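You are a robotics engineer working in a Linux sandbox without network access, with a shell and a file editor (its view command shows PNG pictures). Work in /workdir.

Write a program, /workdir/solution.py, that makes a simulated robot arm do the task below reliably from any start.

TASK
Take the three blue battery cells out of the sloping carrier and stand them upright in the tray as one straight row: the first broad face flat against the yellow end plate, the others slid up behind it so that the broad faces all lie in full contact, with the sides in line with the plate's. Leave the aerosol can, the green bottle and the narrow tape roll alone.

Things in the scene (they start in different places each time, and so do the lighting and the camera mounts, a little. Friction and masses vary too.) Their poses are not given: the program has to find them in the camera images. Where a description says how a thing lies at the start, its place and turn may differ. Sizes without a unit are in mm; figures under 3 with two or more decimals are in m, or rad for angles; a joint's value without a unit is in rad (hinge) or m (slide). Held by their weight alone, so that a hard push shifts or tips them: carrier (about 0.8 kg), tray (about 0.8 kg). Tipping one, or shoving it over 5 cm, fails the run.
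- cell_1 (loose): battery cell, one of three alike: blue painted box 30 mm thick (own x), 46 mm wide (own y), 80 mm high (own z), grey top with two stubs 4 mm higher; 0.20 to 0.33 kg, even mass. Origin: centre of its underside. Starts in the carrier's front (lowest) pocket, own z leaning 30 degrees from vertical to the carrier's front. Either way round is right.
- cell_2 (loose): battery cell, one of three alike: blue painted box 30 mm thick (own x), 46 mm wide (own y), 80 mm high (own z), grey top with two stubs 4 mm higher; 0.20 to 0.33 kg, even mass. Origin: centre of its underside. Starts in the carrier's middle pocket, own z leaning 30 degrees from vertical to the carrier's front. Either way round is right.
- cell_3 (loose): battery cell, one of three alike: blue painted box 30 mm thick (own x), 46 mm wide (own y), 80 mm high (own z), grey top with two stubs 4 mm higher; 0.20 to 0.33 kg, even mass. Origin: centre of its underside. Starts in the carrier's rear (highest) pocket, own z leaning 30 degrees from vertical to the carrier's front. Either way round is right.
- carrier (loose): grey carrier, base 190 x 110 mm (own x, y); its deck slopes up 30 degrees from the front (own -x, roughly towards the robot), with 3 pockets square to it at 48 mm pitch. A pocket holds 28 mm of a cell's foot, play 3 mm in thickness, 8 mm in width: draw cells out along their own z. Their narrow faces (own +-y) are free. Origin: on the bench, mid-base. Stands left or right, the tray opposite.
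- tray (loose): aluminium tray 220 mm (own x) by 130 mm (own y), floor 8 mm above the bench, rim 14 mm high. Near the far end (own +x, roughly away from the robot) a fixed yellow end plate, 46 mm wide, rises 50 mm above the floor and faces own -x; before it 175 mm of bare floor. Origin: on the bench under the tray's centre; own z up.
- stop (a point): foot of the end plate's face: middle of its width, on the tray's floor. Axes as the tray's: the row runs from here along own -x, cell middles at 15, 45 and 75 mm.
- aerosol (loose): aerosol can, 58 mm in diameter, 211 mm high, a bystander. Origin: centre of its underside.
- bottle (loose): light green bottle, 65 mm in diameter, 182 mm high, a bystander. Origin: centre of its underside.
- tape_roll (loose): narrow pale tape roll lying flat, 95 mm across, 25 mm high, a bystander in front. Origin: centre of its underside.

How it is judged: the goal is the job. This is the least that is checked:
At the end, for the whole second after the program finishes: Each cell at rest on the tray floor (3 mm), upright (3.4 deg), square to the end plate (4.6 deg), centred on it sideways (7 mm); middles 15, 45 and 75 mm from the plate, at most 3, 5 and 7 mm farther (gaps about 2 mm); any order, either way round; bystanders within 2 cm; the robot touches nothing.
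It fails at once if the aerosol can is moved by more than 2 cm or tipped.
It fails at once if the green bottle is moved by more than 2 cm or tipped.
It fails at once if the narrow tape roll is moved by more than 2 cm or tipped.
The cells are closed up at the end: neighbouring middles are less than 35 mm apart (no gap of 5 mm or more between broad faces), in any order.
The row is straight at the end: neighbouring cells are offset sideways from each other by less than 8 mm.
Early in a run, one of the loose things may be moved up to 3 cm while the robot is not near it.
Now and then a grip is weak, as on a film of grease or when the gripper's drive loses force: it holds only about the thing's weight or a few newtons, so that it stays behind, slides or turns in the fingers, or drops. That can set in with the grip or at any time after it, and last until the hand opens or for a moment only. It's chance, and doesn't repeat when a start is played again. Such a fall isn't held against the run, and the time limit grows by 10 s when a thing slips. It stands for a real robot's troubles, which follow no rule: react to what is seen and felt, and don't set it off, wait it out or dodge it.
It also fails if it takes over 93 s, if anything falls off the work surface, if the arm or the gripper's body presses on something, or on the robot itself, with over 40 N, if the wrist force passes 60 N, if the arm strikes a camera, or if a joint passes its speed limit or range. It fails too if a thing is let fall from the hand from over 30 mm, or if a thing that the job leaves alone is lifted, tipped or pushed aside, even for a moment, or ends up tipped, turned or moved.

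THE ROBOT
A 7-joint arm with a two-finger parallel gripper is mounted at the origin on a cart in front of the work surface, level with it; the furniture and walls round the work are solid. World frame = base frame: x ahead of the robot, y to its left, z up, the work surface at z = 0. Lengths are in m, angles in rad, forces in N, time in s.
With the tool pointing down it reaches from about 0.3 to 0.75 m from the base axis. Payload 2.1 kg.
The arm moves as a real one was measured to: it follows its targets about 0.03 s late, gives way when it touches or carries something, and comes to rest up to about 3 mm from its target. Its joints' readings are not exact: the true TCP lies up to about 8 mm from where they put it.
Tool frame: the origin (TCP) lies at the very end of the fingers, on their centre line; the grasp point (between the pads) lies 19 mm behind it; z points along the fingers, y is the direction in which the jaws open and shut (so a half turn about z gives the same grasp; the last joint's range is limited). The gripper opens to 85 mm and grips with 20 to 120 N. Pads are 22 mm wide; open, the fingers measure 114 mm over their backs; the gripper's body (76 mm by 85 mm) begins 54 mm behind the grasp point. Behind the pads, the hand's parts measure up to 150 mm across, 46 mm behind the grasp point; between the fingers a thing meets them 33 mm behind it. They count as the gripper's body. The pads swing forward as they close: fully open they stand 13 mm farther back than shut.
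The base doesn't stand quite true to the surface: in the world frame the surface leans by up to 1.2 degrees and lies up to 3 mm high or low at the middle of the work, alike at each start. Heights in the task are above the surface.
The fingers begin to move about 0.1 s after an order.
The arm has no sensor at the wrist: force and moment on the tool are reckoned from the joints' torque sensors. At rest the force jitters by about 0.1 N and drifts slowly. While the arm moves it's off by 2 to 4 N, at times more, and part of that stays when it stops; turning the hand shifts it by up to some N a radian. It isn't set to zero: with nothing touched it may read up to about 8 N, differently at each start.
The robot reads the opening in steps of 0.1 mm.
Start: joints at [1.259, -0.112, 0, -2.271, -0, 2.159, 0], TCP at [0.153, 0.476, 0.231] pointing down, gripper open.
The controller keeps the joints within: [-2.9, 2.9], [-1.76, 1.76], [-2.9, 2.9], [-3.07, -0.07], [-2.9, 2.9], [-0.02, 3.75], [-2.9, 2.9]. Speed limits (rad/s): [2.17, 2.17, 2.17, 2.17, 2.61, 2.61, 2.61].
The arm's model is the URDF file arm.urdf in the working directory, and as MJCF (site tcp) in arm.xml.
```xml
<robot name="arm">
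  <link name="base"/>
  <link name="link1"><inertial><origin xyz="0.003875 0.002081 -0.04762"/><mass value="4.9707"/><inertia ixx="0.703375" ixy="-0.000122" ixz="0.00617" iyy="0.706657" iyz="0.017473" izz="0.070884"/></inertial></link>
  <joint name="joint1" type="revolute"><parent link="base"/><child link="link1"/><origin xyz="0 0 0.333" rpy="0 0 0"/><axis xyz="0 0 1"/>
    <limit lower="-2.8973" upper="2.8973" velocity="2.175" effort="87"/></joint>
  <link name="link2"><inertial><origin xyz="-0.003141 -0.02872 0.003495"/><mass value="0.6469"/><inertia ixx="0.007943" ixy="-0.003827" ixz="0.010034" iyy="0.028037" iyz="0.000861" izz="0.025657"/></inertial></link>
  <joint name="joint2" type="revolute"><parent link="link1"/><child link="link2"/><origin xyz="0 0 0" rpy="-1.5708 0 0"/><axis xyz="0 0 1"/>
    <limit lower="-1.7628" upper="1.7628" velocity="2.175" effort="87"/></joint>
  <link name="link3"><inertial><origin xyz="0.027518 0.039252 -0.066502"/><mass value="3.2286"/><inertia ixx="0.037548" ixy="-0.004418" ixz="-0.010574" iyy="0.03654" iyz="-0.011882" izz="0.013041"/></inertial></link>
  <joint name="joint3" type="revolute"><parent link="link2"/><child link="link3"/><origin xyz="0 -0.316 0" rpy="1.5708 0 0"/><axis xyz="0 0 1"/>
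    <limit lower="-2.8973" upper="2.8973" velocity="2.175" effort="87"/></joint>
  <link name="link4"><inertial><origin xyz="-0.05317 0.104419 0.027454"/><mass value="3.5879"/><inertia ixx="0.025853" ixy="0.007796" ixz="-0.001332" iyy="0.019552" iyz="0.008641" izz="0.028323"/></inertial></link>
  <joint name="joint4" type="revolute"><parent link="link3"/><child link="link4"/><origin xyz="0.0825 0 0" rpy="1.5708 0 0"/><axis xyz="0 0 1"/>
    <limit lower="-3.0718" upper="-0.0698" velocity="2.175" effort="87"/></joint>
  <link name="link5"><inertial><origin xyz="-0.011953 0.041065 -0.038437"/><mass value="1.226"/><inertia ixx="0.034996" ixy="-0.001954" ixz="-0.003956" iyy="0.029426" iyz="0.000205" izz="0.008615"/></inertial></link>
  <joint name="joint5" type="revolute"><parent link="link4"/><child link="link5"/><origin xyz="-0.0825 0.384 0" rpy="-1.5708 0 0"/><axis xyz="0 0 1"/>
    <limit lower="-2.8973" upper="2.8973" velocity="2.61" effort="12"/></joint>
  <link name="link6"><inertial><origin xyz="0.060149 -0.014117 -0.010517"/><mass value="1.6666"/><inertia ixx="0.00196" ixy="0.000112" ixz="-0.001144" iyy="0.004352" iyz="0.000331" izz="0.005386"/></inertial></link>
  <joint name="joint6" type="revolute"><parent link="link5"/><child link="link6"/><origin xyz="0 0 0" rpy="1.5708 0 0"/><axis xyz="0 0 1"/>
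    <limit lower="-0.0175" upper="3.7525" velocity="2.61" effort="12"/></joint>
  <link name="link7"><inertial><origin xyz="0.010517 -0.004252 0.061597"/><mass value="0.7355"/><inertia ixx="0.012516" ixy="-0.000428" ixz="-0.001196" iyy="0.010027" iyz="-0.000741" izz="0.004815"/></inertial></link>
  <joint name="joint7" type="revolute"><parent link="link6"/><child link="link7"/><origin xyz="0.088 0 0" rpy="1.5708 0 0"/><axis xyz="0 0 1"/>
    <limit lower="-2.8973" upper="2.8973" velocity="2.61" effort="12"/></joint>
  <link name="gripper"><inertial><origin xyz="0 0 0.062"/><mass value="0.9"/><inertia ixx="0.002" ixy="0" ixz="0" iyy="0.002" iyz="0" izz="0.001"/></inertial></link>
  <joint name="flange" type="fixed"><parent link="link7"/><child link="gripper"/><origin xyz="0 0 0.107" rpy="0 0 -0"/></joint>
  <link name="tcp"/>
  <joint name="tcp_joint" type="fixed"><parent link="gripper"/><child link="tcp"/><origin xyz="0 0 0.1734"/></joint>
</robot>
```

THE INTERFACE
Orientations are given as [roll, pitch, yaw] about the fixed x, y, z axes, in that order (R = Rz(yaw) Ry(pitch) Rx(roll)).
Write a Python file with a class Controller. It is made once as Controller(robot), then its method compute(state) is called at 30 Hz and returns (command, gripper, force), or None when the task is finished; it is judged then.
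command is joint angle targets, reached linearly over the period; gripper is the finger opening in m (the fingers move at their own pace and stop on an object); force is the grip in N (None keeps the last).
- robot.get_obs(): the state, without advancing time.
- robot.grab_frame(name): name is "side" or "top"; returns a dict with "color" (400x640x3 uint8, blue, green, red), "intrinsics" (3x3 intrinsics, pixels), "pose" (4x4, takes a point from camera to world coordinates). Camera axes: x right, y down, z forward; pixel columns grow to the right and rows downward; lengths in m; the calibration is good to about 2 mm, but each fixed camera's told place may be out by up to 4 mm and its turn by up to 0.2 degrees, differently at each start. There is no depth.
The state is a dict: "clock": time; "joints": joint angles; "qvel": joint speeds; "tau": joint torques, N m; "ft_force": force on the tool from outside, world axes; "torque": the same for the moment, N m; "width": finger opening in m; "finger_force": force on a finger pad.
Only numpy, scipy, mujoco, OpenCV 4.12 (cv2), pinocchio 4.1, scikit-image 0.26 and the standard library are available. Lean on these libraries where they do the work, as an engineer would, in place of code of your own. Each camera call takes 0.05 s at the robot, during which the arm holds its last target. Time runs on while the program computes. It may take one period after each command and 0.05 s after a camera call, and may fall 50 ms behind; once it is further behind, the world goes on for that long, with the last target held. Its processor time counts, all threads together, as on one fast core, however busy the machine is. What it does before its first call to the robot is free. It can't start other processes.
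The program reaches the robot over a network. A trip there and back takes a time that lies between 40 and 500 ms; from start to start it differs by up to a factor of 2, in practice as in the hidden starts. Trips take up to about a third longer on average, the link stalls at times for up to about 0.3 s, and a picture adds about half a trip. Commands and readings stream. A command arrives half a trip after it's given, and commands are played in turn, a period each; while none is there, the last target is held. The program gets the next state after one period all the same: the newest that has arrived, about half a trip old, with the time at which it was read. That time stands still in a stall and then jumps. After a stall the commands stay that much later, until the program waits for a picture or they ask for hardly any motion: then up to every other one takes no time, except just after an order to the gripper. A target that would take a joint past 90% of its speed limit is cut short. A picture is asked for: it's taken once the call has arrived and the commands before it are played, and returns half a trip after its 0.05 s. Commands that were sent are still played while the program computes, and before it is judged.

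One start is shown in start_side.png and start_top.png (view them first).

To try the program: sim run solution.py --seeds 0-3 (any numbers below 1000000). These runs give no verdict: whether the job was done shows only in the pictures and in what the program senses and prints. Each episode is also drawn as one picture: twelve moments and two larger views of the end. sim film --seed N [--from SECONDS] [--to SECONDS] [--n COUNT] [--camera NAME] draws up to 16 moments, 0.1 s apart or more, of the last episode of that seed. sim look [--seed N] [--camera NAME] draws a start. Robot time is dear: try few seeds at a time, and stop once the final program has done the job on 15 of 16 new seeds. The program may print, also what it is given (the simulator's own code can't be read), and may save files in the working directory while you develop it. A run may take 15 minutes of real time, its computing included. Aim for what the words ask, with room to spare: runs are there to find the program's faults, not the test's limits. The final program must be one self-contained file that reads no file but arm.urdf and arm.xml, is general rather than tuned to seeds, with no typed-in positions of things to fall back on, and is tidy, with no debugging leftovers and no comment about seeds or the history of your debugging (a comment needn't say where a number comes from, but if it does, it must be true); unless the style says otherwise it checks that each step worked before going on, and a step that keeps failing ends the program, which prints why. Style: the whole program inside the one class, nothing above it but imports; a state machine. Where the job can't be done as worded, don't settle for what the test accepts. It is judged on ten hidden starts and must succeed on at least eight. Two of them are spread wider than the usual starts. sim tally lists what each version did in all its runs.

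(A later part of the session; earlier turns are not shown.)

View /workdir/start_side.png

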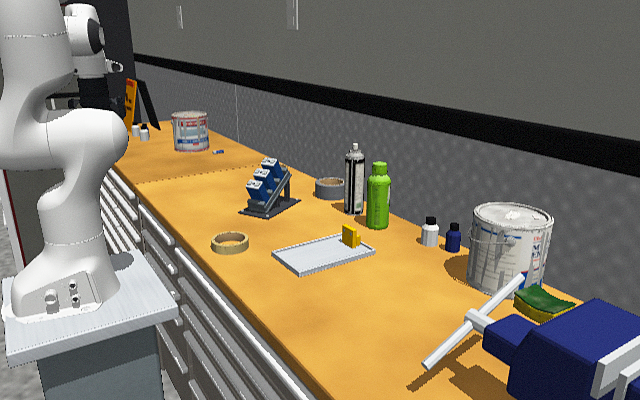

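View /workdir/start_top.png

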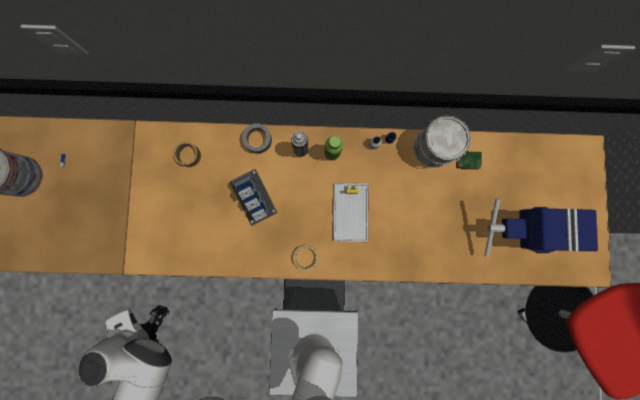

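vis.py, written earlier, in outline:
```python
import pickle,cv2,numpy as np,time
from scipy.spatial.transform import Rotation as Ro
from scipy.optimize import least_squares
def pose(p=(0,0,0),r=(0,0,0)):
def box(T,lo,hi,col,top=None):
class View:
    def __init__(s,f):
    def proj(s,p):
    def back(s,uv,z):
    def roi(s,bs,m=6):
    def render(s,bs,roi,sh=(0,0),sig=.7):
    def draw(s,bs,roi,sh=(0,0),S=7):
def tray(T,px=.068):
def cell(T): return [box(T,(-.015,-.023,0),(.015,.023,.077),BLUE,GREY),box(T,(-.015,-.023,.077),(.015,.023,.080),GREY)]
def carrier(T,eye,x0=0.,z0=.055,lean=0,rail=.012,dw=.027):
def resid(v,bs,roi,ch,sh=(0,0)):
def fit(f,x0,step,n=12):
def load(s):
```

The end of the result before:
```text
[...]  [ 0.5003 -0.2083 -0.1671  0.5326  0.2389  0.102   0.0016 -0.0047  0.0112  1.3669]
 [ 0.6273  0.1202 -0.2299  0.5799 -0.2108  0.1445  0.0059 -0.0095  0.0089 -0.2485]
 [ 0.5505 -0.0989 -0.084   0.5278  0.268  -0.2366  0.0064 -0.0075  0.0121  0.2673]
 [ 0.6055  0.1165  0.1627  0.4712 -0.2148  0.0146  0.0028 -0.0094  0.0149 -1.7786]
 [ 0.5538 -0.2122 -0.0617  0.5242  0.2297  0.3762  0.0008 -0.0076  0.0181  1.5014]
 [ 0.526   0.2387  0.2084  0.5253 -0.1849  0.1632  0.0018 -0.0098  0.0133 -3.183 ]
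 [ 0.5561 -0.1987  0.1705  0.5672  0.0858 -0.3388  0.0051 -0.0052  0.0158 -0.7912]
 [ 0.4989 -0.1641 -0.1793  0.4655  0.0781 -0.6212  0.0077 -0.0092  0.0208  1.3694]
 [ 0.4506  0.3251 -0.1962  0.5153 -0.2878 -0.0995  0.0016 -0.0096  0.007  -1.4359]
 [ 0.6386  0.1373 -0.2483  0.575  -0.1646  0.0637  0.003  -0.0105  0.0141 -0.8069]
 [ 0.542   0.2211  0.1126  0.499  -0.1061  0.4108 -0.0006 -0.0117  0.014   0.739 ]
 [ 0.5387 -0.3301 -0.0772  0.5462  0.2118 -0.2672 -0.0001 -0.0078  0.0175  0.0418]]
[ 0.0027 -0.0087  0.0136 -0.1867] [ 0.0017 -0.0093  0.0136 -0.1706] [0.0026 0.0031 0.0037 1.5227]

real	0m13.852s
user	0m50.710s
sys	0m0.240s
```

```bash
cd /workdir; cat > probe.py <<'E'
import sys; sys.path.insert(0,"/workdir")
exec(open("/workdir/vis.py").read())
import pinocchio as pin, os
BENCH=pose((.55,0,.0023),(-.009,.0135,0))@pose((-.55,0,0))
class Controller:
    def __init__(s,r):
        s.r=r;s.m=pin.buildModelFromUrdf("/workdir/arm.urdf");s.d=s.m.createData();s.f=s.m.getFrameId("tcp")
        s.g=s.run();s.w=.085;s.F=60;s.log=[];s.tag="";s.fr=[]
    def fk(s,q): pin.framesForwardKinematics(s.m,s.d,q);return s.d.oMf[s.f].homogeneous
    def ik(s,T,q):
        for i in range(10):
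            C=s.fk(q);e=np.r_[T[:3,3]-C[:3,3],pin.log3(T[:3,:3]@C[:3,:3].T)]
            if abs(e).max()<1e-5:break
            q=q+np.linalg.pinv(pin.computeFrameJacobian(s.m,s.d,q,s.f,pin.LOCAL_WORLD_ALIGNED))@e
        return q
    def move(s,tag,*ws):
        s.tag=tag;Q=[s.q];t=[0];A=s.fk(s.q)
        for T,v in ws:
            w=pin.log3(A[:3,:3].T@T[:3,:3]);L=np.linalg.norm(T[:3,3]-A[:3,3]);n=int(L/.01+np.linalg.norm(w)/.05)+1
            for k in range(1,n+1):
                P=A.copy();P[:3,3]+=(T-A)[:3,3]*k/n;P[:3,:3]=A[:3,:3]@pin.exp3(w*k/n)
                Q.append(s.ik(P,Q[-1]));t.append(t[-1]+max(L/n/v,abs(Q[-1]-Q[-2]).max()/1.1,1e-5))
            A=T
        Q=np.array(Q);tt=np.arange(-12,t[-1]*30+13)/30;k=np.hanning(15)[1:-1];k/=k.sum()
        for q in np.array([np.convolve(np.interp(tt,t,Q[:,j]),k,"valid") for j in range(7)]).T:
            s.q=q;yield
    def wait(s,tag,t):
        s.tag=tag
        for i in range(int(t*30)):yield
    def look(s):
        s.fr.append(dict(top=s.r.grab_frame("top"),side=s.r.grab_frame("side"),st=s.r.get_obs(),tag=s.tag))
    def run(s):
        s.q=s.st["joints"].copy();s.look();t=View(s.fr[0]["top"]);c=coarse(t)
        TT=lambda x:BENCH@pose((x[0],x[1],0),(0,0,x[2]))
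        r=t.roi(tray(TT(c["tray"])));Tt=TT(fit(lambda x:resid(t,tray(TT(x),.071),r,[0]),c["tray"],[.001,.001,.01]))
        F=lambda x:carrier(TT(x),t.T[:3,3],.001,.0515,-.005,.015)
        r=t.roi(F(c["car"]));Tc=TT(fit(lambda x:resid(t,F(x),r,[0,1]),c["car"],[.001,.001,.01]))
        G=pose((0,0,.042),(np.pi,0,0));up=lambda T,z:pose((0,0,z))@T
        for i in range(2):
            C=Tc@pose((.001,0,.0515),(0,-np.pi/6,0))@pose((-.048+.048*i,0,0))
            H=C@pose((0,0,.09))@G
            yield from s.move("go",(up(H,.06),.4),(H,.2));yield from s.wait("hover",.5);s.look()
            yield from s.move("down",(C@G,.1));yield from s.wait("at",.3)
            s.w=0;yield from s.wait("close",1.3)
            yield from s.move("pull",(H,.1));yield from s.wait("out",.5);s.look()
            S=Tt@pose((.07-.015-.03*i,0,.008))
            P=S@pose((-.02,0,.1),(0,-.6,0))@G
            U=H.copy();U[2,3]=.25
            P2=P.copy();P2[2,3]=.25
            yield from s.move("carry",(U,.3),(P2,.35),(P,.2));yield from s.wait("show",.5);s.look()
            yield from s.move("erect",(S@pose((-.02,0,.015))@G,.15));yield from s.wait("above",.5);s.look()
            yield from s.move("touch",(S@pose((-.02,0,-.006))@G,.015));yield from s.wait("touched",.5)
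            yield from s.move("up",(S@pose((-.02,0,.004))@G,.015));yield from s.wait("upd",.3)
            yield from s.move("slide",(S@pose((.007,0,.004))@G,.012));yield from s.wait("slid",.5)
            s.w=.085;yield from s.wait("open",.9)
            yield from s.move("leave",(S@pose((0,0,.2))@G,.25))
        yield from s.move("go",(up(H,.06),.4));yield from s.wait("end",.3);s.look()
        pickle.dump(dict(log=s.log,fr=s.fr,Tt=Tt,Tc=Tc),open("/workdir/data/probe%d.pkl"%(Tt[1,3]>0),"wb"))
    def compute(s,st):
        s.st=st
        try:next(s.g)
        except StopIteration:return None
        s.log.append(dict(st,cmd=s.q,tag=s.tag,pc=s.fk(s.q)[:3,3].copy(),pm=s.fk(st["joints"])[:3,3].copy()))
        return s.q,s.w,s.F
E
time sim run probe.py --seeds 0-1; python -c "import matplotlib; print(1)"; ls pics
```

```text
seed 0: ran (51.33 s, 0.25 s of it while the program computed)
  peaks (forces smoothed over 0.04 s; joint_speed as a share of its limit): {'wrist_N': 10.26, 'joint_speed': 0.62}
seed 1: ran (51.13 s, 0.21 s of it while the program computed)
  peaks (forces smoothed over 0.04 s; joint_speed as a share of its limit): {'wrist_N': 15.18, 'joint_speed': 0.56}
seed 0 drawn, picture: /workdir/pics/film_20_0.png
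seed 1 drawn, picture: /workdir/pics/film_20_1.png
2 run
film_20_0.png
film_20_1.png
look_1.png

real	1m16.774s
user	0m0.032s
sys	0m0.023s
Traceback (most recent call last):
  File "<string>", line 1, in <module>
    import matplotlib; print(1)
    ^^^^^^^^^^^^^^^^^
ModuleNotFoundError: No module named 'matplotlib'
```

View /workdir/pics/film_20_0.png

```bash
cd /workdir; cat > pl.py <<'E'
from vis import *
for k in (0,1):
    d=pickle.load(open(f"data/probe{k}.pkl","rb"));L=d["log"];print("=====",k)
    for i,l in enumerate(L[:len(L)//2+20]):
        last=i+1==len(L) or L[i+1]["tag"]!=l["tag"]
        if last or (k==0 and l["tag"] in("touch","slide","close","pull","up","open") and i%3==0) or (k==1 and l["tag"] in("touch","slide") and i%3==0):
            print("%6.2f %-7s"%(l["clock"],l["tag"]),"err",np.round((l["pm"]-l["pc"])*1e3,1),"p",np.round(l["pm"]*1e3,1),"F",np.round(l["ft_force"],1),"w %.1f ff %.1f"%(l["width"]*1e3,l["finger_force"]))
    fr=d["fr"][1:]
    a=[cv2.resize(f["top"]["color"][110:290,200:440],(480,360),interpolation=cv2.INTER_CUBIC) for f in fr[:4]]
    b=[cv2.resize(f["side"]["color"][90:315,180:480],(480,360),interpolation=cv2.INTER_CUBIC) for f in fr[:4]]
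    cv2.imwrite(f"z{k}.png",np.vstack([np.hstack(a),np.hstack(b)]))
cv2.imwrite("z.png",np.vstack([cv2.imread("z0.png"),cv2.imread("z1.png")]))
E
python pl.py
```

View /workdir/z.png

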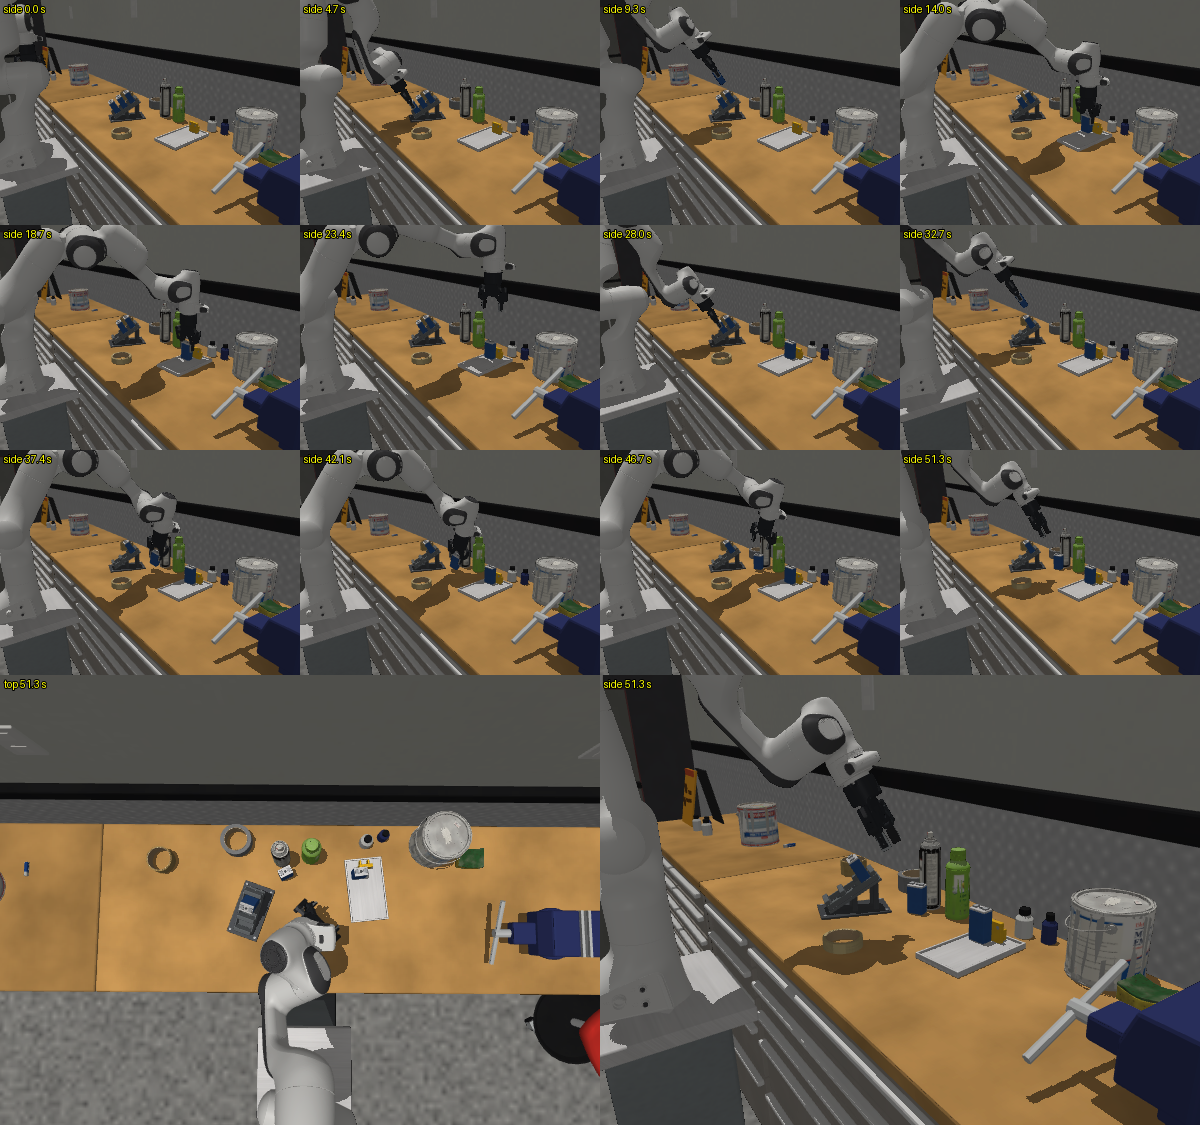

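```text
===== 0
  2.51 go      err [-1.3 -0.5 -2.1] p [449.1 225.8 141.3] F [ 6.6 -6.9 -2.8] w 85.0 ff 0.0
  3.01 hover   err [-0.4  0.3 -0.4] p [450.  226.6 143.1] F [ 7.3 -6.7 -1.1] w 85.0 ff 0.0
  4.63 down    err [-1.  -0.4 -0.9] p [490.8 210.2  64.1] F [ 6.8 -6.8 -0.6] w 85.0 ff 0.0
  4.93 at      err [-0.7 -0.1 -0.6] p [491.1 210.5  64.5] F [ 6.4 -6.6 -0.1] w 85.0 ff 0.0
  4.97 close   err [-0.7 -0.1 -0.6] p [491.1 210.5  64.5] F [ 6.4 -6.8 -0.1] w 85.0 ff 0.0
  5.07 close   err [-0.7 -0.1 -0.6] p [491.1 210.5  64.5] F [ 6.3 -6.8 -0.1] w 85.0 ff 0.0
  5.17 close   err [-0.7 -0.1 -0.6] p [491.1 210.5  64.5] F [ 6.2 -7.2 -0.1] w 80.5 ff 0.0
  5.27 close   err [-0.7 -0.1 -0.6] p [491.1 210.5  64.5] F [ 6.4 -6.9  0.1] w 67.0 ff 0.0
  5.37 close   err [-0.7 -0.1 -0.6] p [491.1 210.5  64.5] F [ 6.5 -6.9 -0. ] w 52.3 ff 0.0
  5.47 close   err [-0.2  0.7  0.6] p [491.6 211.3  65.6] F [ 6.9 -7.4 -0.8] w 45.3 ff 63.5
  5.57 close   err [-0.5  0.2 -0.2] p [491.3 210.8  64.9] F [ 6.1 -7.7 -0.5] w 45.3 ff 63.9
  5.67 close   err [-0.6  0.2 -0.2] p [491.2 210.8  64.9] F [ 6.1 -7.5 -0.2] w 45.3 ff 63.9
  5.77 close   err [-0.6  0.2 -0.2] p [491.2 210.8  64.9] F [ 6.  -7.6 -0.5] w 45.3 ff 63.9
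  5.87 close   err [-0.6  0.2 -0.2] p [491.2 210.8  64.9] F [ 6.  -7.5 -0.2] w 45.3 ff 63.9
  5.97 close   err [-0.6  0.2 -0.2] p [491.2 210.8  64.9] F [ 6.  -7.7 -0.1] w 45.3 ff 63.9
  6.07 close   err [-0.6  0.2 -0.2] p [491.2 210.8  64.9] F [ 6.1 -7.5 -0.1] w 45.3 ff 63.9
  6.17 close   err [-0.6  0.2 -0.2] p [491.2 210.8  64.9] F [ 5.9 -7.5 -0.2] w 45.3 ff 63.9
  6.23 close   err [-0.6  0.2 -0.2] p [491.2 210.8  64.9] F [ 6.  -7.5 -0.2] w 45.3 ff 63.9
  6.27 pull    err [-0.6  0.2 -0.2] p [491.2 210.8  64.9] F [ 6.1 -7.7 -0.3] w 45.3 ff 63.9
  6.37 pull    err [-0.4  0.1 -0.6] p [491.2 210.8  64.9] F [ 6.  -7.6 -0.3] w 45.3 ff 63.9
  6.47 pull    err [ 1.  -0.4 -3.2] p [491.2 210.8  64.9] F [ 6.  -7.5 -0.2] w 45.3 ff 63.9
  6.57 pull    err [ 4.  -1.6 -9.1] p [491.1 210.9  65.2] F [ 7.2 -8.  -3.1] w 45.3 ff 63.9
  6.67 pull    err [  6.7  -1.8 -13.7] p [489.4 212.4  68.9] F [ 7.5 -7.  -3.5] w 45.3 ff 63.9
  6.77 pull    err [  7.   -1.4 -13.2] p [485.2 214.6  78.1] F [ 6.4 -6.6 -3.5] w 45.3 ff 63.9
  6.87 pull    err [  6.5  -1.2 -11.3] p [480.  216.4  88.7] F [ 5.5 -5.1 -2.9] w 45.3 ff 63.8
  6.97 pull    err [  6.1  -1.4 -11.5] p [475.  218.1  97.2] F [ 5.5 -6.1 -2.1] w 45.3 ff 63.8
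  7.07 pull    err [  6.4  -1.6 -12.4] p [470.7 219.6 105.1] F [ 5.7 -6.2 -3.1] w 45.3 ff 63.8
  7.17 pull    err [  6.6  -1.5 -12.2] p [466.4 221.4 113.9] F [ 6.4 -5.6 -1.6] w 45.3 ff 63.8
  7.27 pull    err [  6.3  -1.4 -11.5] p [461.7 223.2 123. ] F [ 7.3 -5.1 -2.6] w 45.3 ff 63.8
  7.37 pull    err [ 4.9 -0.9 -8.9] p [457.  224.8 131.6] F [ 7.  -6.5 -2.6] w 45.3 ff 63.8
  7.47 pull    err [ 2.4 -0.1 -4.2] p [453.  226.1 138.8] F [ 7.9 -7.5 -2.8] w 45.3 ff 63.8
  7.57 pull    err [ 0.2  0.2 -0.8] p [450.6 226.5 142.6] F [ 8.1 -6.3 -1.9] w 45.3 ff 63.8
  8.07 out     err [-0.6 -0.1 -1.1] p [449.8 226.2 142.4] F [ 9.  -6.1 -2.9] w 45.3 ff 63.8
 11.73 carry   err [-1.7  0.8 -0.1] p [ 631.6 -192.4  145.5] F [ 7.7 -3.9 -3.3] w 45.3 ff 63.8
 12.23 show    err [-0.4  0.5 -2.3] p [ 633.  -192.8  143.3] F [ 8.1 -3.3 -2.2] w 45.3 ff 63.8
 13.73 erect   err [ 0.5  2.3 -4.1] p [ 656.4 -189.    63.5] F [ 8.8 -3.9 -7.3] w 45.3 ff 63.6
 14.23 above   err [ 0.7  0.4 -2.8] p [ 656.5 -190.9   64.8] F [ 7.1 -3.5 -5.9] w 45.3 ff 63.6
 14.57 touch   err [ 0.7  0.4 -2.8] p [ 656.5 -190.9   64.8] F [ 7.2 -3.5 -5.8] w 45.3 ff 63.6
 14.67 touch   err [ 0.7  0.4 -2.6] p [ 656.5 -190.9   64.8] F [ 7.2 -3.5 -6. ] w 45.3 ff 63.6
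 14.77 touch   err [ 0.7  0.4 -2. ] p [ 656.5 -190.9   64.8] F [ 7.3 -3.4 -6.1] w 45.3 ff 63.6
 14.87 touch   err [ 0.5  0.5 -0.9] p [ 656.4 -190.8   64.7] F [ 7.2 -3.5 -6. ] w 45.3 ff 63.6
 14.97 touch   err [ 0.1  0.8 -0. ] p [ 655.9 -190.5   64.1] F [ 7.2 -3.5 -5.8] w 45.3 ff 63.6
 15.07 touch   err [-0.5  0.8  0.1] p [ 655.3 -190.5   62.7] F [ 7.  -3.6 -5.8] w 45.3 ff 63.6
 15.17 touch   err [-0.8  0.7 -0.2] p [ 655.  -190.6   60.9] F [ 6.2 -3.9 -5.6] w 45.3 ff 63.6
 15.27 touch   err [-0.6  0.6 -0.2] p [ 655.1 -190.7   59.4] F [ 6.7 -4.1 -5.3] w 45.3 ff 63.6
 15.37 touch   err [-0.7  0.6 -0.1] p [ 655.  -190.8   58. ] F [ 6.7 -4.1 -5.7] w 45.3 ff 63.6
 15.47 touch   err [-0.7  0.5 -0. ] p [ 655.  -190.9   56.6] F [ 6.5 -4.2 -5.8] w 45.3 ff 63.6
 15.57 touch   err [-0.7  0.6 -0.1] p [ 655.  -190.8   55. ] F [ 6.7 -4.6 -5.9] w 45.3 ff 63.6
 15.67 touch   err [-0.6  0.6 -0.1] p [ 655.  -190.8   53.5] F [ 7.4 -4.3 -6.3] w 45.3 ff 63.6
 15.77 touch   err [-0.7  0.6 -0.1] p [ 655.  -190.8   52. ] F [ 7.7 -4.  -6. ] w 45.3 ff 63.6
 15.87 touch   err [-0.4  0.5  1. ] p [ 655.2 -190.9   51.6] F [ 6.6 -3.3 -2.6] w 45.3 ff 63.9
 15.97 touch   err [-0.4  0.6  2.4] p [ 655.2 -190.9   51.5] F [ 6.4 -3.1 -1.1] w 45.3 ff 64.0
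 16.07 touch   err [-0.3  0.6  3.6] p [ 655.3 -190.9   51.4] F [ 6.  -3.   1.4] w 45.4 ff 64.4
 16.17 touch   err [-0.1  0.5  4.4] p [ 655.4 -190.9   51.3] F [ 5.5 -2.6  3.9] w 45.4 ff 64.7
 16.27 touch   err [-0.1  0.5  4.6] p [ 655.5 -190.9   51.3] F [ 5.2 -2.7  5.5] w 45.4 ff 64.8
 16.33 touch   err [-0.   0.5  4.6] p [ 655.5 -190.9   51.2] F [ 4.9 -2.5  5.8] w 45.4 ff 64.9
 16.83 touched err [-0.   0.5  4.6] p [ 655.5 -190.9   51.2] F [ 4.9 -2.4  5.8] w 45.4 ff 64.9
 16.87 up      err [-0.   0.5  4.6] p [ 655.5 -190.9   51.2] F [ 5.  -2.4  5.7] w 45.4 ff 64.9
 16.97 up      err [-0.   0.5  4.6] p [ 655.5 -190.9   51.2] F [ 4.9 -2.5  5.8] w 45.4 ff 64.9
 17.07 up      err [-0.1  0.5  4.1] p [ 655.5 -190.9   51.2] F [ 5.  -2.5  5.7] w 45.4 ff 64.9
 17.17 up      err [-0.1  0.5  3.1] p [ 655.5 -190.9   51.2] F [ 5.  -2.5  5.9] w 45.4 ff 64.9
 17.27 up      err [-0.1  0.5  1.7] p [ 655.5 -190.9   51.3] F [ 5.2 -2.5  4.9] w 45.4 ff 64.9
 17.37 up      err [-0.   0.5  0.2] p [ 655.6 -191.    51.3] F [ 5.5 -2.6  2.7] w 45.4 ff 64.8
 17.47 up      err [-0.   0.4 -1.2] p [ 655.6 -191.    51.4] F [ 6.2 -3.1  0.1] w 45.3 ff 64.4
 17.57 up      err [-0.   0.4 -2.6] p [ 655.7 -191.    51.5] F [ 6.7 -3.1 -2.9] w 45.3 ff 64.1
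 17.67 up      err [ 0.   0.4 -3.8] p [ 655.7 -191.    51.6] F [ 7.  -3.8 -5.2] w 45.3 ff 63.8
 17.77 up      err [ 0.1  0.3 -4.5] p [ 655.8 -191.1   51.8] F [ 6.7 -3.7 -6.7] w 45.3 ff 63.6
 17.87 up      err [ 0.3  0.  -3.9] p [ 656.  -191.3   52.6] F [ 6.8 -3.6 -6.7] w 45.3 ff 63.6
 17.97 up      err [ 0.6 -0.2 -3.1] p [ 656.3 -191.6   53.5] F [ 7.2 -3.7 -6.3] w 45.3 ff 63.6
 18.27 upd     err [ 0.5 -0.2 -3.1] p [ 656.2 -191.6   53.5] F [ 7.3 -3.3 -6.6] w 45.3 ff 63.6
 18.37 slide   err [ 0.5 -0.2 -3.1] p [ 656.2 -191.6   53.5] F [ 7.3 -3.7 -6.5] w 45.3 ff 63.6
 18.47 slide   err [ 0.3 -0.2 -3.1] p [ 656.2 -191.6   53.5] F [ 7.5 -3.8 -6.5] w 45.3 ff 63.6
 18.57 slide   err [-0.4 -0.3 -3.1] p [ 656.2 -191.6   53.5] F [ 7.4 -3.6 -6.3] w 45.3 ff 63.6
 18.67 slide   err [-1.5 -0.4 -3.1] p [ 656.2 -191.6   53.5] F [ 7.2 -3.6 -6.4] w 45.3 ff 63.6
 18.77 slide   err [-2.3 -0.5 -2.7] p [ 656.6 -191.5   53.8] F [ 7.  -3.5 -6.6] w 45.3 ff 63.6
 18.87 slide   err [-2.3 -0.3 -2.3] p [ 657.9 -191.2   54.3] F [ 7.5 -4.  -6.3] w 45.3 ff 63.6
 18.97 slide   err [-2.1 -0.  -2.4] p [ 659.2 -190.8   54.1] F [ 7.9 -4.2 -6.5] w 45.3 ff 63.6
 19.07 slide   err [-2.1  0.1 -2.6] p [ 660.4 -190.6   53.9] F [ 8.1 -4.6 -6.7] w 45.3 ff 63.6
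 19.17 slide   err [-2.1  0.1 -2.5] p [ 661.6 -190.4   54. ] F [ 8.3 -3.9 -6.6] w 45.3 ff 63.6
 19.27 slide   err [-2.1  0.2 -2.4] p [ 662.7 -190.2   54.1] F [ 8.1 -3.8 -6.7] w 45.3 ff 63.6
 19.37 slide   err [-2.1  0.4 -2.4] p [ 664.  -189.8   54.1] F [ 7.3 -4.2 -7.1] w 45.3 ff 63.6
 19.47 slide   err [-2.1  0.5 -2.4] p [ 665.1 -189.6   54. ] F [ 7.7 -3.9 -6.9] w 45.3 ff 63.6
 19.57 slide   err [-2.1  0.4 -2.4] p [ 666.3 -189.5   54. ] F [ 8.3 -3.6 -6.5] w 45.3 ff 63.6
 19.67 slide   err [-2.1  0.5 -2.4] p [ 667.6 -189.4   54. ] F [ 8.  -3.  -6.2] w 45.3 ff 63.6
 19.77 slide   err [-2.1  0.5 -2.4] p [ 668.8 -189.2   54. ] F [ 8.2 -3.1 -6.1] w 45.3 ff 63.6
 19.87 slide   err [-2.1  0.6 -2.4] p [ 669.9 -189.    54. ] F [ 8.  -3.5 -6.1] w 45.3 ff 63.6
 19.97 slide   err [-2.1  0.6 -2.4] p [ 671.1 -188.9   54. ] F [ 8.  -3.2 -5.8] w 45.3 ff 63.6
 20.07 slide   err [-2.1  0.6 -2.4] p [ 672.3 -188.7   54. ] F [ 8.2 -2.8 -5.8] w 45.3 ff 63.6
 20.17 slide   err [-2.1  0.7 -2.4] p [ 673.5 -188.5   53.9] F [ 8.  -2.6 -5.6] w 45.3 ff 63.6
 20.27 slide   err [-2.1  0.7 -2.4] p [ 674.7 -188.4   53.9] F [ 8.  -2.8 -6.2] w 45.3 ff 63.6
 20.37 slide   err [-2.1  0.7 -2.4] p [ 675.9 -188.2   53.9] F [ 7.8 -3.5 -5.7] w 45.3 ff 63.6
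 20.47 slide   err [-2.6  0.6 -2.5] p [ 676.6 -188.1   53.8] F [ 7.7 -3.6 -6.2] w 45.3 ff 63.6
 20.57 slide   err [-3.5  0.5 -2.5] p [ 676.8 -188.2   53.7] F [ 6.4 -3.5 -5.9] w 45.3 ff 63.6
 20.67 slide   err [-3.4  0.3 -2.5] p [ 678.  -188.2   53.7] F [ 7.1 -3.5 -6.3] w 45.3 ff 63.6
 20.77 slide   err [-2.8  0.3 -2.5] p [ 679.4 -188.1   53.7] F [ 6.8 -3.4 -5.5] w 45.3 ff 63.6
 20.87 slide   err [-2.2  0.4 -2.5] p [ 680.3 -188.    53.7] F [ 6.7 -3.6 -5.6] w 45.3 ff 63.6
 20.97 slide   err [-1.8  0.4 -2.5] p [ 680.7 -188.    53.7] F [ 6.6 -3.5 -5.9] w 45.3 ff 63.6
 21.47 slid    err [-1.8  0.4 -2.5] p [ 680.7 -188.    53.7] F [ 6.4 -3.4 -5.9] w 45.3 ff 63.6
 21.57 open    err [-1.8  0.4 -2.5] p [ 680.7 -188.    53.7] F [ 6.7 -3.2 -5.8] w 45.3 ff 63.6
 21.67 open    err [-1.8  0.4 -2.5] p [ 680.7 -188.    53.7] F [ 6.9 -3.2 -6.2] w 45.9 ff 21.8
 21.77 open    err [-0.5  0.4 -1.4] p [ 682.1 -188.    54.8] F [ 9.  -2.5 -3.6] w 59.7 ff 0.0
 21.87 open    err [ 0.2  0.5 -0.9] p [ 682.7 -187.8   55.3] F [ 8.7 -2.5 -3.6] w 73.8 ff 0.0
 21.97 open    err [ 0.1  0.6 -1.2] p [ 682.6 -187.8   55. ] F [ 8.6 -2.5 -3.7] w 84.8 ff 0.0
 22.07 open    err [ 0.1  0.6 -1.2] p [ 682.6 -187.8   55. ] F [ 8.8 -2.5 -3.5] w 85.0 ff 0.0
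 22.17 open    err [ 0.1  0.6 -1.2] p [ 682.6 -187.8   55. ] F [ 8.5 -2.5 -3.6] w 85.0 ff 0.0
 22.27 open    err [ 0.1  0.6 -1.2] p [ 682.6 -187.8   55. ] F [ 8.6 -2.4 -3.6] w 85.0 ff 0.0
 22.37 open    err [ 0.1  0.6 -1.2] p [ 682.6 -187.8   55. ] F [ 8.6 -2.2 -3.5] w 85.0 ff 0.0
 23.60 leave   err [ 0.2 -0.5  0.6] p [ 678.4 -187.9  252.9] F [ 8.5 -4.1 -2.9] w 85.0 ff 0.0
===== 1
  2.98 go      err [-0.7  1.5  0.4] p [ 354.1 -205.6  149. ] F [-6.3 -4.  -4.1] w 85.0 ff 0.0
  3.48 hover   err [-0.3  0.9 -0.2] p [ 354.5 -206.2  148.4] F [-6.  -3.6 -2.9] w 85.0 ff 0.0
  5.05 down    err [0.3 1.9 0.3] p [ 393.6 -184.4   70.2] F [-4.5 -4.6 -2.5] w 85.0 ff 0.0
  5.36 at      err [ 0.2  1.  -0.2] p [ 393.6 -185.4   69.7] F [-4.8 -4.2 -1.6] w 85.0 ff 0.0
  6.66 close   err [ 1.9 -2.3  1.4] p [ 395.2 -188.7   71.4] F [-5.4 -7.2  2.2] w 45.4 ff 64.3
  8.03 pull    err [-1.2 -0.9 -1.7] p [ 353.6 -208.   146.9] F [-3.9 -5.5 -4.5] w 45.4 ff 63.1
  8.53 out     err [-1.3 -0.1 -2. ] p [ 353.5 -207.2  146.7] F [-3.6 -5.  -4.6] w 45.4 ff 63.2
 11.55 carry   err [-2.4 -0.5 -5.1] p [601.3 173.4 137.6] F [-6.3 -3.  -7.3] w 45.4 ff 63.3
 12.05 show    err [-1.1 -0.1 -2.2] p [602.6 173.8 140.5] F [-7.1 -3.8 -6.7] w 45.4 ff 63.2
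 13.74 erect   err [ 0.3 -1.7 -3.9] p [626.6 170.5  60.8] F [-4.6 -1.8 -4.9] w 45.4 ff 63.2
 14.24 above   err [-0.1 -0.2 -2.5] p [626.2 172.   62.2] F [-5.6 -1.  -4.8] w 45.4 ff 63.2
 14.57 touch   err [-0.1 -0.2 -2.5] p [626.2 172.   62.2] F [-5.7 -1.1 -4.9] w 45.4 ff 63.2
 14.68 touch   err [-0.1 -0.2 -2.2] p [626.2 172.   62.2] F [-5.7 -1.1 -5.2] w 45.4 ff 63.2
 14.78 touch   err [-0.1 -0.2 -1.4] p [626.2 172.   62.2] F [-5.7 -1.  -5. ] w 45.4 ff 63.2
 14.88 touch   err [-0.4 -0.3 -0.3] p [625.9 171.9  61.9] F [-5.7 -0.8 -4.9] w 45.4 ff 63.2
 14.97 touch   err [-1.1 -0.4  0.4] p [625.2 171.8  61.1] F [-6.2 -1.  -4.5] w 45.4 ff 63.2
 15.07 touch   err [-1.4 -0.4  0.2] p [624.8 171.8  59.4] F [-5.9 -1.4 -4.6] w 45.4 ff 63.2
 15.18 touch   err [-1.3 -0.1 -0.1] p [624.9 172.   57.7] F [-6.1 -2.1 -4.2] w 45.4 ff 63.2
 15.28 touch   err [-1.4 -0.  -0.1] p [624.9 172.1  56.2] F [-6.4 -1.7 -5. ] w 45.4 ff 63.2
 15.38 touch   err [-1.4  0.   0.1] p [624.9 172.1  54.8] F [-6.1 -2.2 -4.6] w 45.4 ff 63.2
 15.47 touch   err [-1.3  0.   0.3] p [624.9 172.2  53.5] F [-5.9 -2.4 -4.5] w 45.4 ff 63.2
 15.53 touch   err [-1.3  0.1  0.7] p [624.8 172.2  52.5] F [-6.  -2.2 -4.8] w 45.4 ff 63.2
 15.68 touch   err [-1.   0.2  1.3] p [625.1 172.2  51.6] F [-6.7 -2.9 -2.4] w 45.4 ff 63.2
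 15.78 touch   err [-1.1  0.2  2.7] p [625.1 172.2  51.5] F [-7.1 -2.7 -0.9] w 45.4 ff 63.4
 15.88 touch   err [-1.   0.2  4.1] p [625.1 172.2  51.4] F [-7.7 -3.   1.7] w 45.4 ff 63.7
 15.97 touch   err [-0.7  0.3  5.5] p [625.4 172.3  51.3] F [-8.3 -3.   4.4] w 45.4 ff 64.0
 16.07 touch   err [-0.6  0.3  6.6] p [625.5 172.3  51.2] F [-8.8 -3.3  7.1] w 45.4 ff 64.2
 16.18 touch   err [-0.4  0.3  7.2] p [625.6 172.4  51.1] F [-9.2 -3.7  9.5] w 45.4 ff 64.3
 16.27 touch   err [-0.3  0.4  7.3] p [625.7 172.4  51. ] F [-9.4 -3.6 11. ] w 45.4 ff 64.4
 16.34 touch   err [-0.3  0.4  7.3] p [625.7 172.4  51. ] F [-9.5 -3.7 11.3] w 45.4 ff 64.5
 16.84 touched err [-0.3  0.4  7.3] p [625.7 172.4  51. ] F [-9.6 -3.7 11.4] w 45.4 ff 64.5
 17.98 up      err [-0.2  0.3 -2.2] p [626.  172.4  51.5] F [-7.1 -2.3 -3.6] w 45.4 ff 63.1
 18.27 upd     err [-0.2  0.3 -2.2] p [626.  172.4  51.5] F [-7.1 -2.4 -3.7] w 45.4 ff 63.1
 18.38 slide   err [-0.2  0.3 -2.2] p [626.  172.4  51.5] F [-7.1 -2.4 -3.5] w 45.4 ff 63.1
 18.48 slide   err [-0.4  0.3 -2.2] p [626.  172.4  51.5] F [-7.2 -2.4 -3.5] w 45.4 ff 63.1
 18.57 slide   err [-1.1  0.3 -2.2] p [626.  172.4  51.5] F [-7.1 -2.2 -3.7] w 45.4 ff 63.1
 18.68 slide   err [-2.2  0.4 -2.1] p [626.1 172.4  51.6] F [-7.3 -2.5 -4.2] w 45.4 ff 63.1
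 18.77 slide   err [-3.1  0.3 -1.9] p [626.3 172.3  51.7] F [-7.3 -2.6 -5.1] w 45.4 ff 63.0
 18.88 slide   err [-3.2  0.2 -1.8] p [627.5 172.2  51.9] F [-7.2 -3.  -4.6] w 45.4 ff 63.0
 18.98 slide   err [-3.   0.3 -1.9] p [628.9 172.2  51.8] F [-6.8 -3.5 -4.3] w 45.4 ff 63.0
 19.07 slide   err [-3.   0.4 -2. ] p [630.  172.2  51.6] F [-6.9 -3.9 -4.5] w 45.4 ff 63.0
 19.18 slide   err [-3.   0.4 -1.9] p [631.2 172.2  51.7] F [-7.  -3.8 -4.1] w 45.4 ff 63.0
 19.27 slide   err [-3.   0.4 -1.9] p [632.4 172.1  51.7] F [-6.6 -4.  -4.4] w 45.4 ff 63.0
 19.38 slide   err [-3.   0.4 -1.9] p [633.6 172.1  51.7] F [-6.2 -3.7 -4.5] w 45.4 ff 63.0
 19.48 slide   err [-3.   0.4 -2. ] p [634.8 172.   51.6] F [-6.1 -4.  -4.6] w 45.4 ff 63.0
 19.57 slide   err [-3.   0.4 -2. ] p [636.  172.   51.6] F [-6.1 -4.1 -4.6] w 45.4 ff 63.0
 19.68 slide   err [-3.   0.4 -1.9] p [637.2 171.9  51.6] F [-6.8 -4.  -4.1] w 45.4 ff 63.0
 19.77 slide   err [-3.   0.4 -2. ] p [638.4 171.9  51.6] F [-6.9 -4.3 -4.8] w 45.4 ff 63.0
 19.88 slide   err [-3.   0.4 -2. ] p [639.6 171.9  51.5] F [-6.7 -4.6 -4.8] w 45.4 ff 63.0
 19.98 slide   err [-3.   0.4 -2. ] p [640.8 171.8  51.5] F [-6.9 -4.7 -4.6] w 45.4 ff 63.0
 20.07 slide   err [-3.   0.4 -2. ] p [642.  171.8  51.5] F [-7.1 -4.8 -4.8] w 45.4 ff 63.0
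 20.18 slide   err [-3.   0.4 -2. ] p [643.2 171.7  51.5] F [-7.1 -4.2 -4.6] w 45.4 ff 63.0
 20.27 slide   err [-3.1  0.4 -2. ] p [644.3 171.7  51.5] F [-7.  -4.4 -5.1] w 45.4 ff 63.0
 20.38 slide   err [-3.   0.5 -2. ] p [645.6 171.6  51.5] F [-7.1 -4.1 -5.2] w 45.4 ff 63.0
 20.48 slide   err [-3.   0.5 -2. ] p [646.8 171.6  51.5] F [-6.6 -4.2 -5.4] w 45.4 ff 63.0
 20.57 slide   err [-3.   0.5 -1.9] p [648.  171.6  51.5] F [-6.5 -4.5 -5. ] w 45.4 ff 63.0
 20.68 slide   err [-2.9  0.5 -1.9] p [649.2 171.5  51.4] F [-6.4 -5.  -4.3] w 45.4 ff 63.0
 20.77 slide   err [-2.5  0.5 -1.9] p [650.3 171.5  51.4] F [-6.9 -5.  -3.9] w 45.4 ff 63.0
 20.88 slide   err [-1.8  0.5 -2. ] p [651.3 171.4  51.4] F [-6.7 -5.3 -4.4] w 45.4 ff 63.0
 20.98 slide   err [-1.4  0.4 -2. ] p [651.7 171.4  51.4] F [-6.5 -5.1 -4.2] w 45.4 ff 63.0
 21.48 slid    err [-1.4  0.4 -2. ] p [651.8 171.4  51.4] F [-6.6 -5.  -4.1] w 45.4 ff 63.0
 22.38 open    err [-0.4  0.5 -0.6] p [652.8 171.5  52.7] F [-6.3 -4.7 -1.2] w 85.0 ff 0.0
 23.61 leave   err [-0.4 -0.4  1.6] p [648.5 172.6 251. ] F [-5.4 -0.8  0.5] w 85.0 ff 0.0
```

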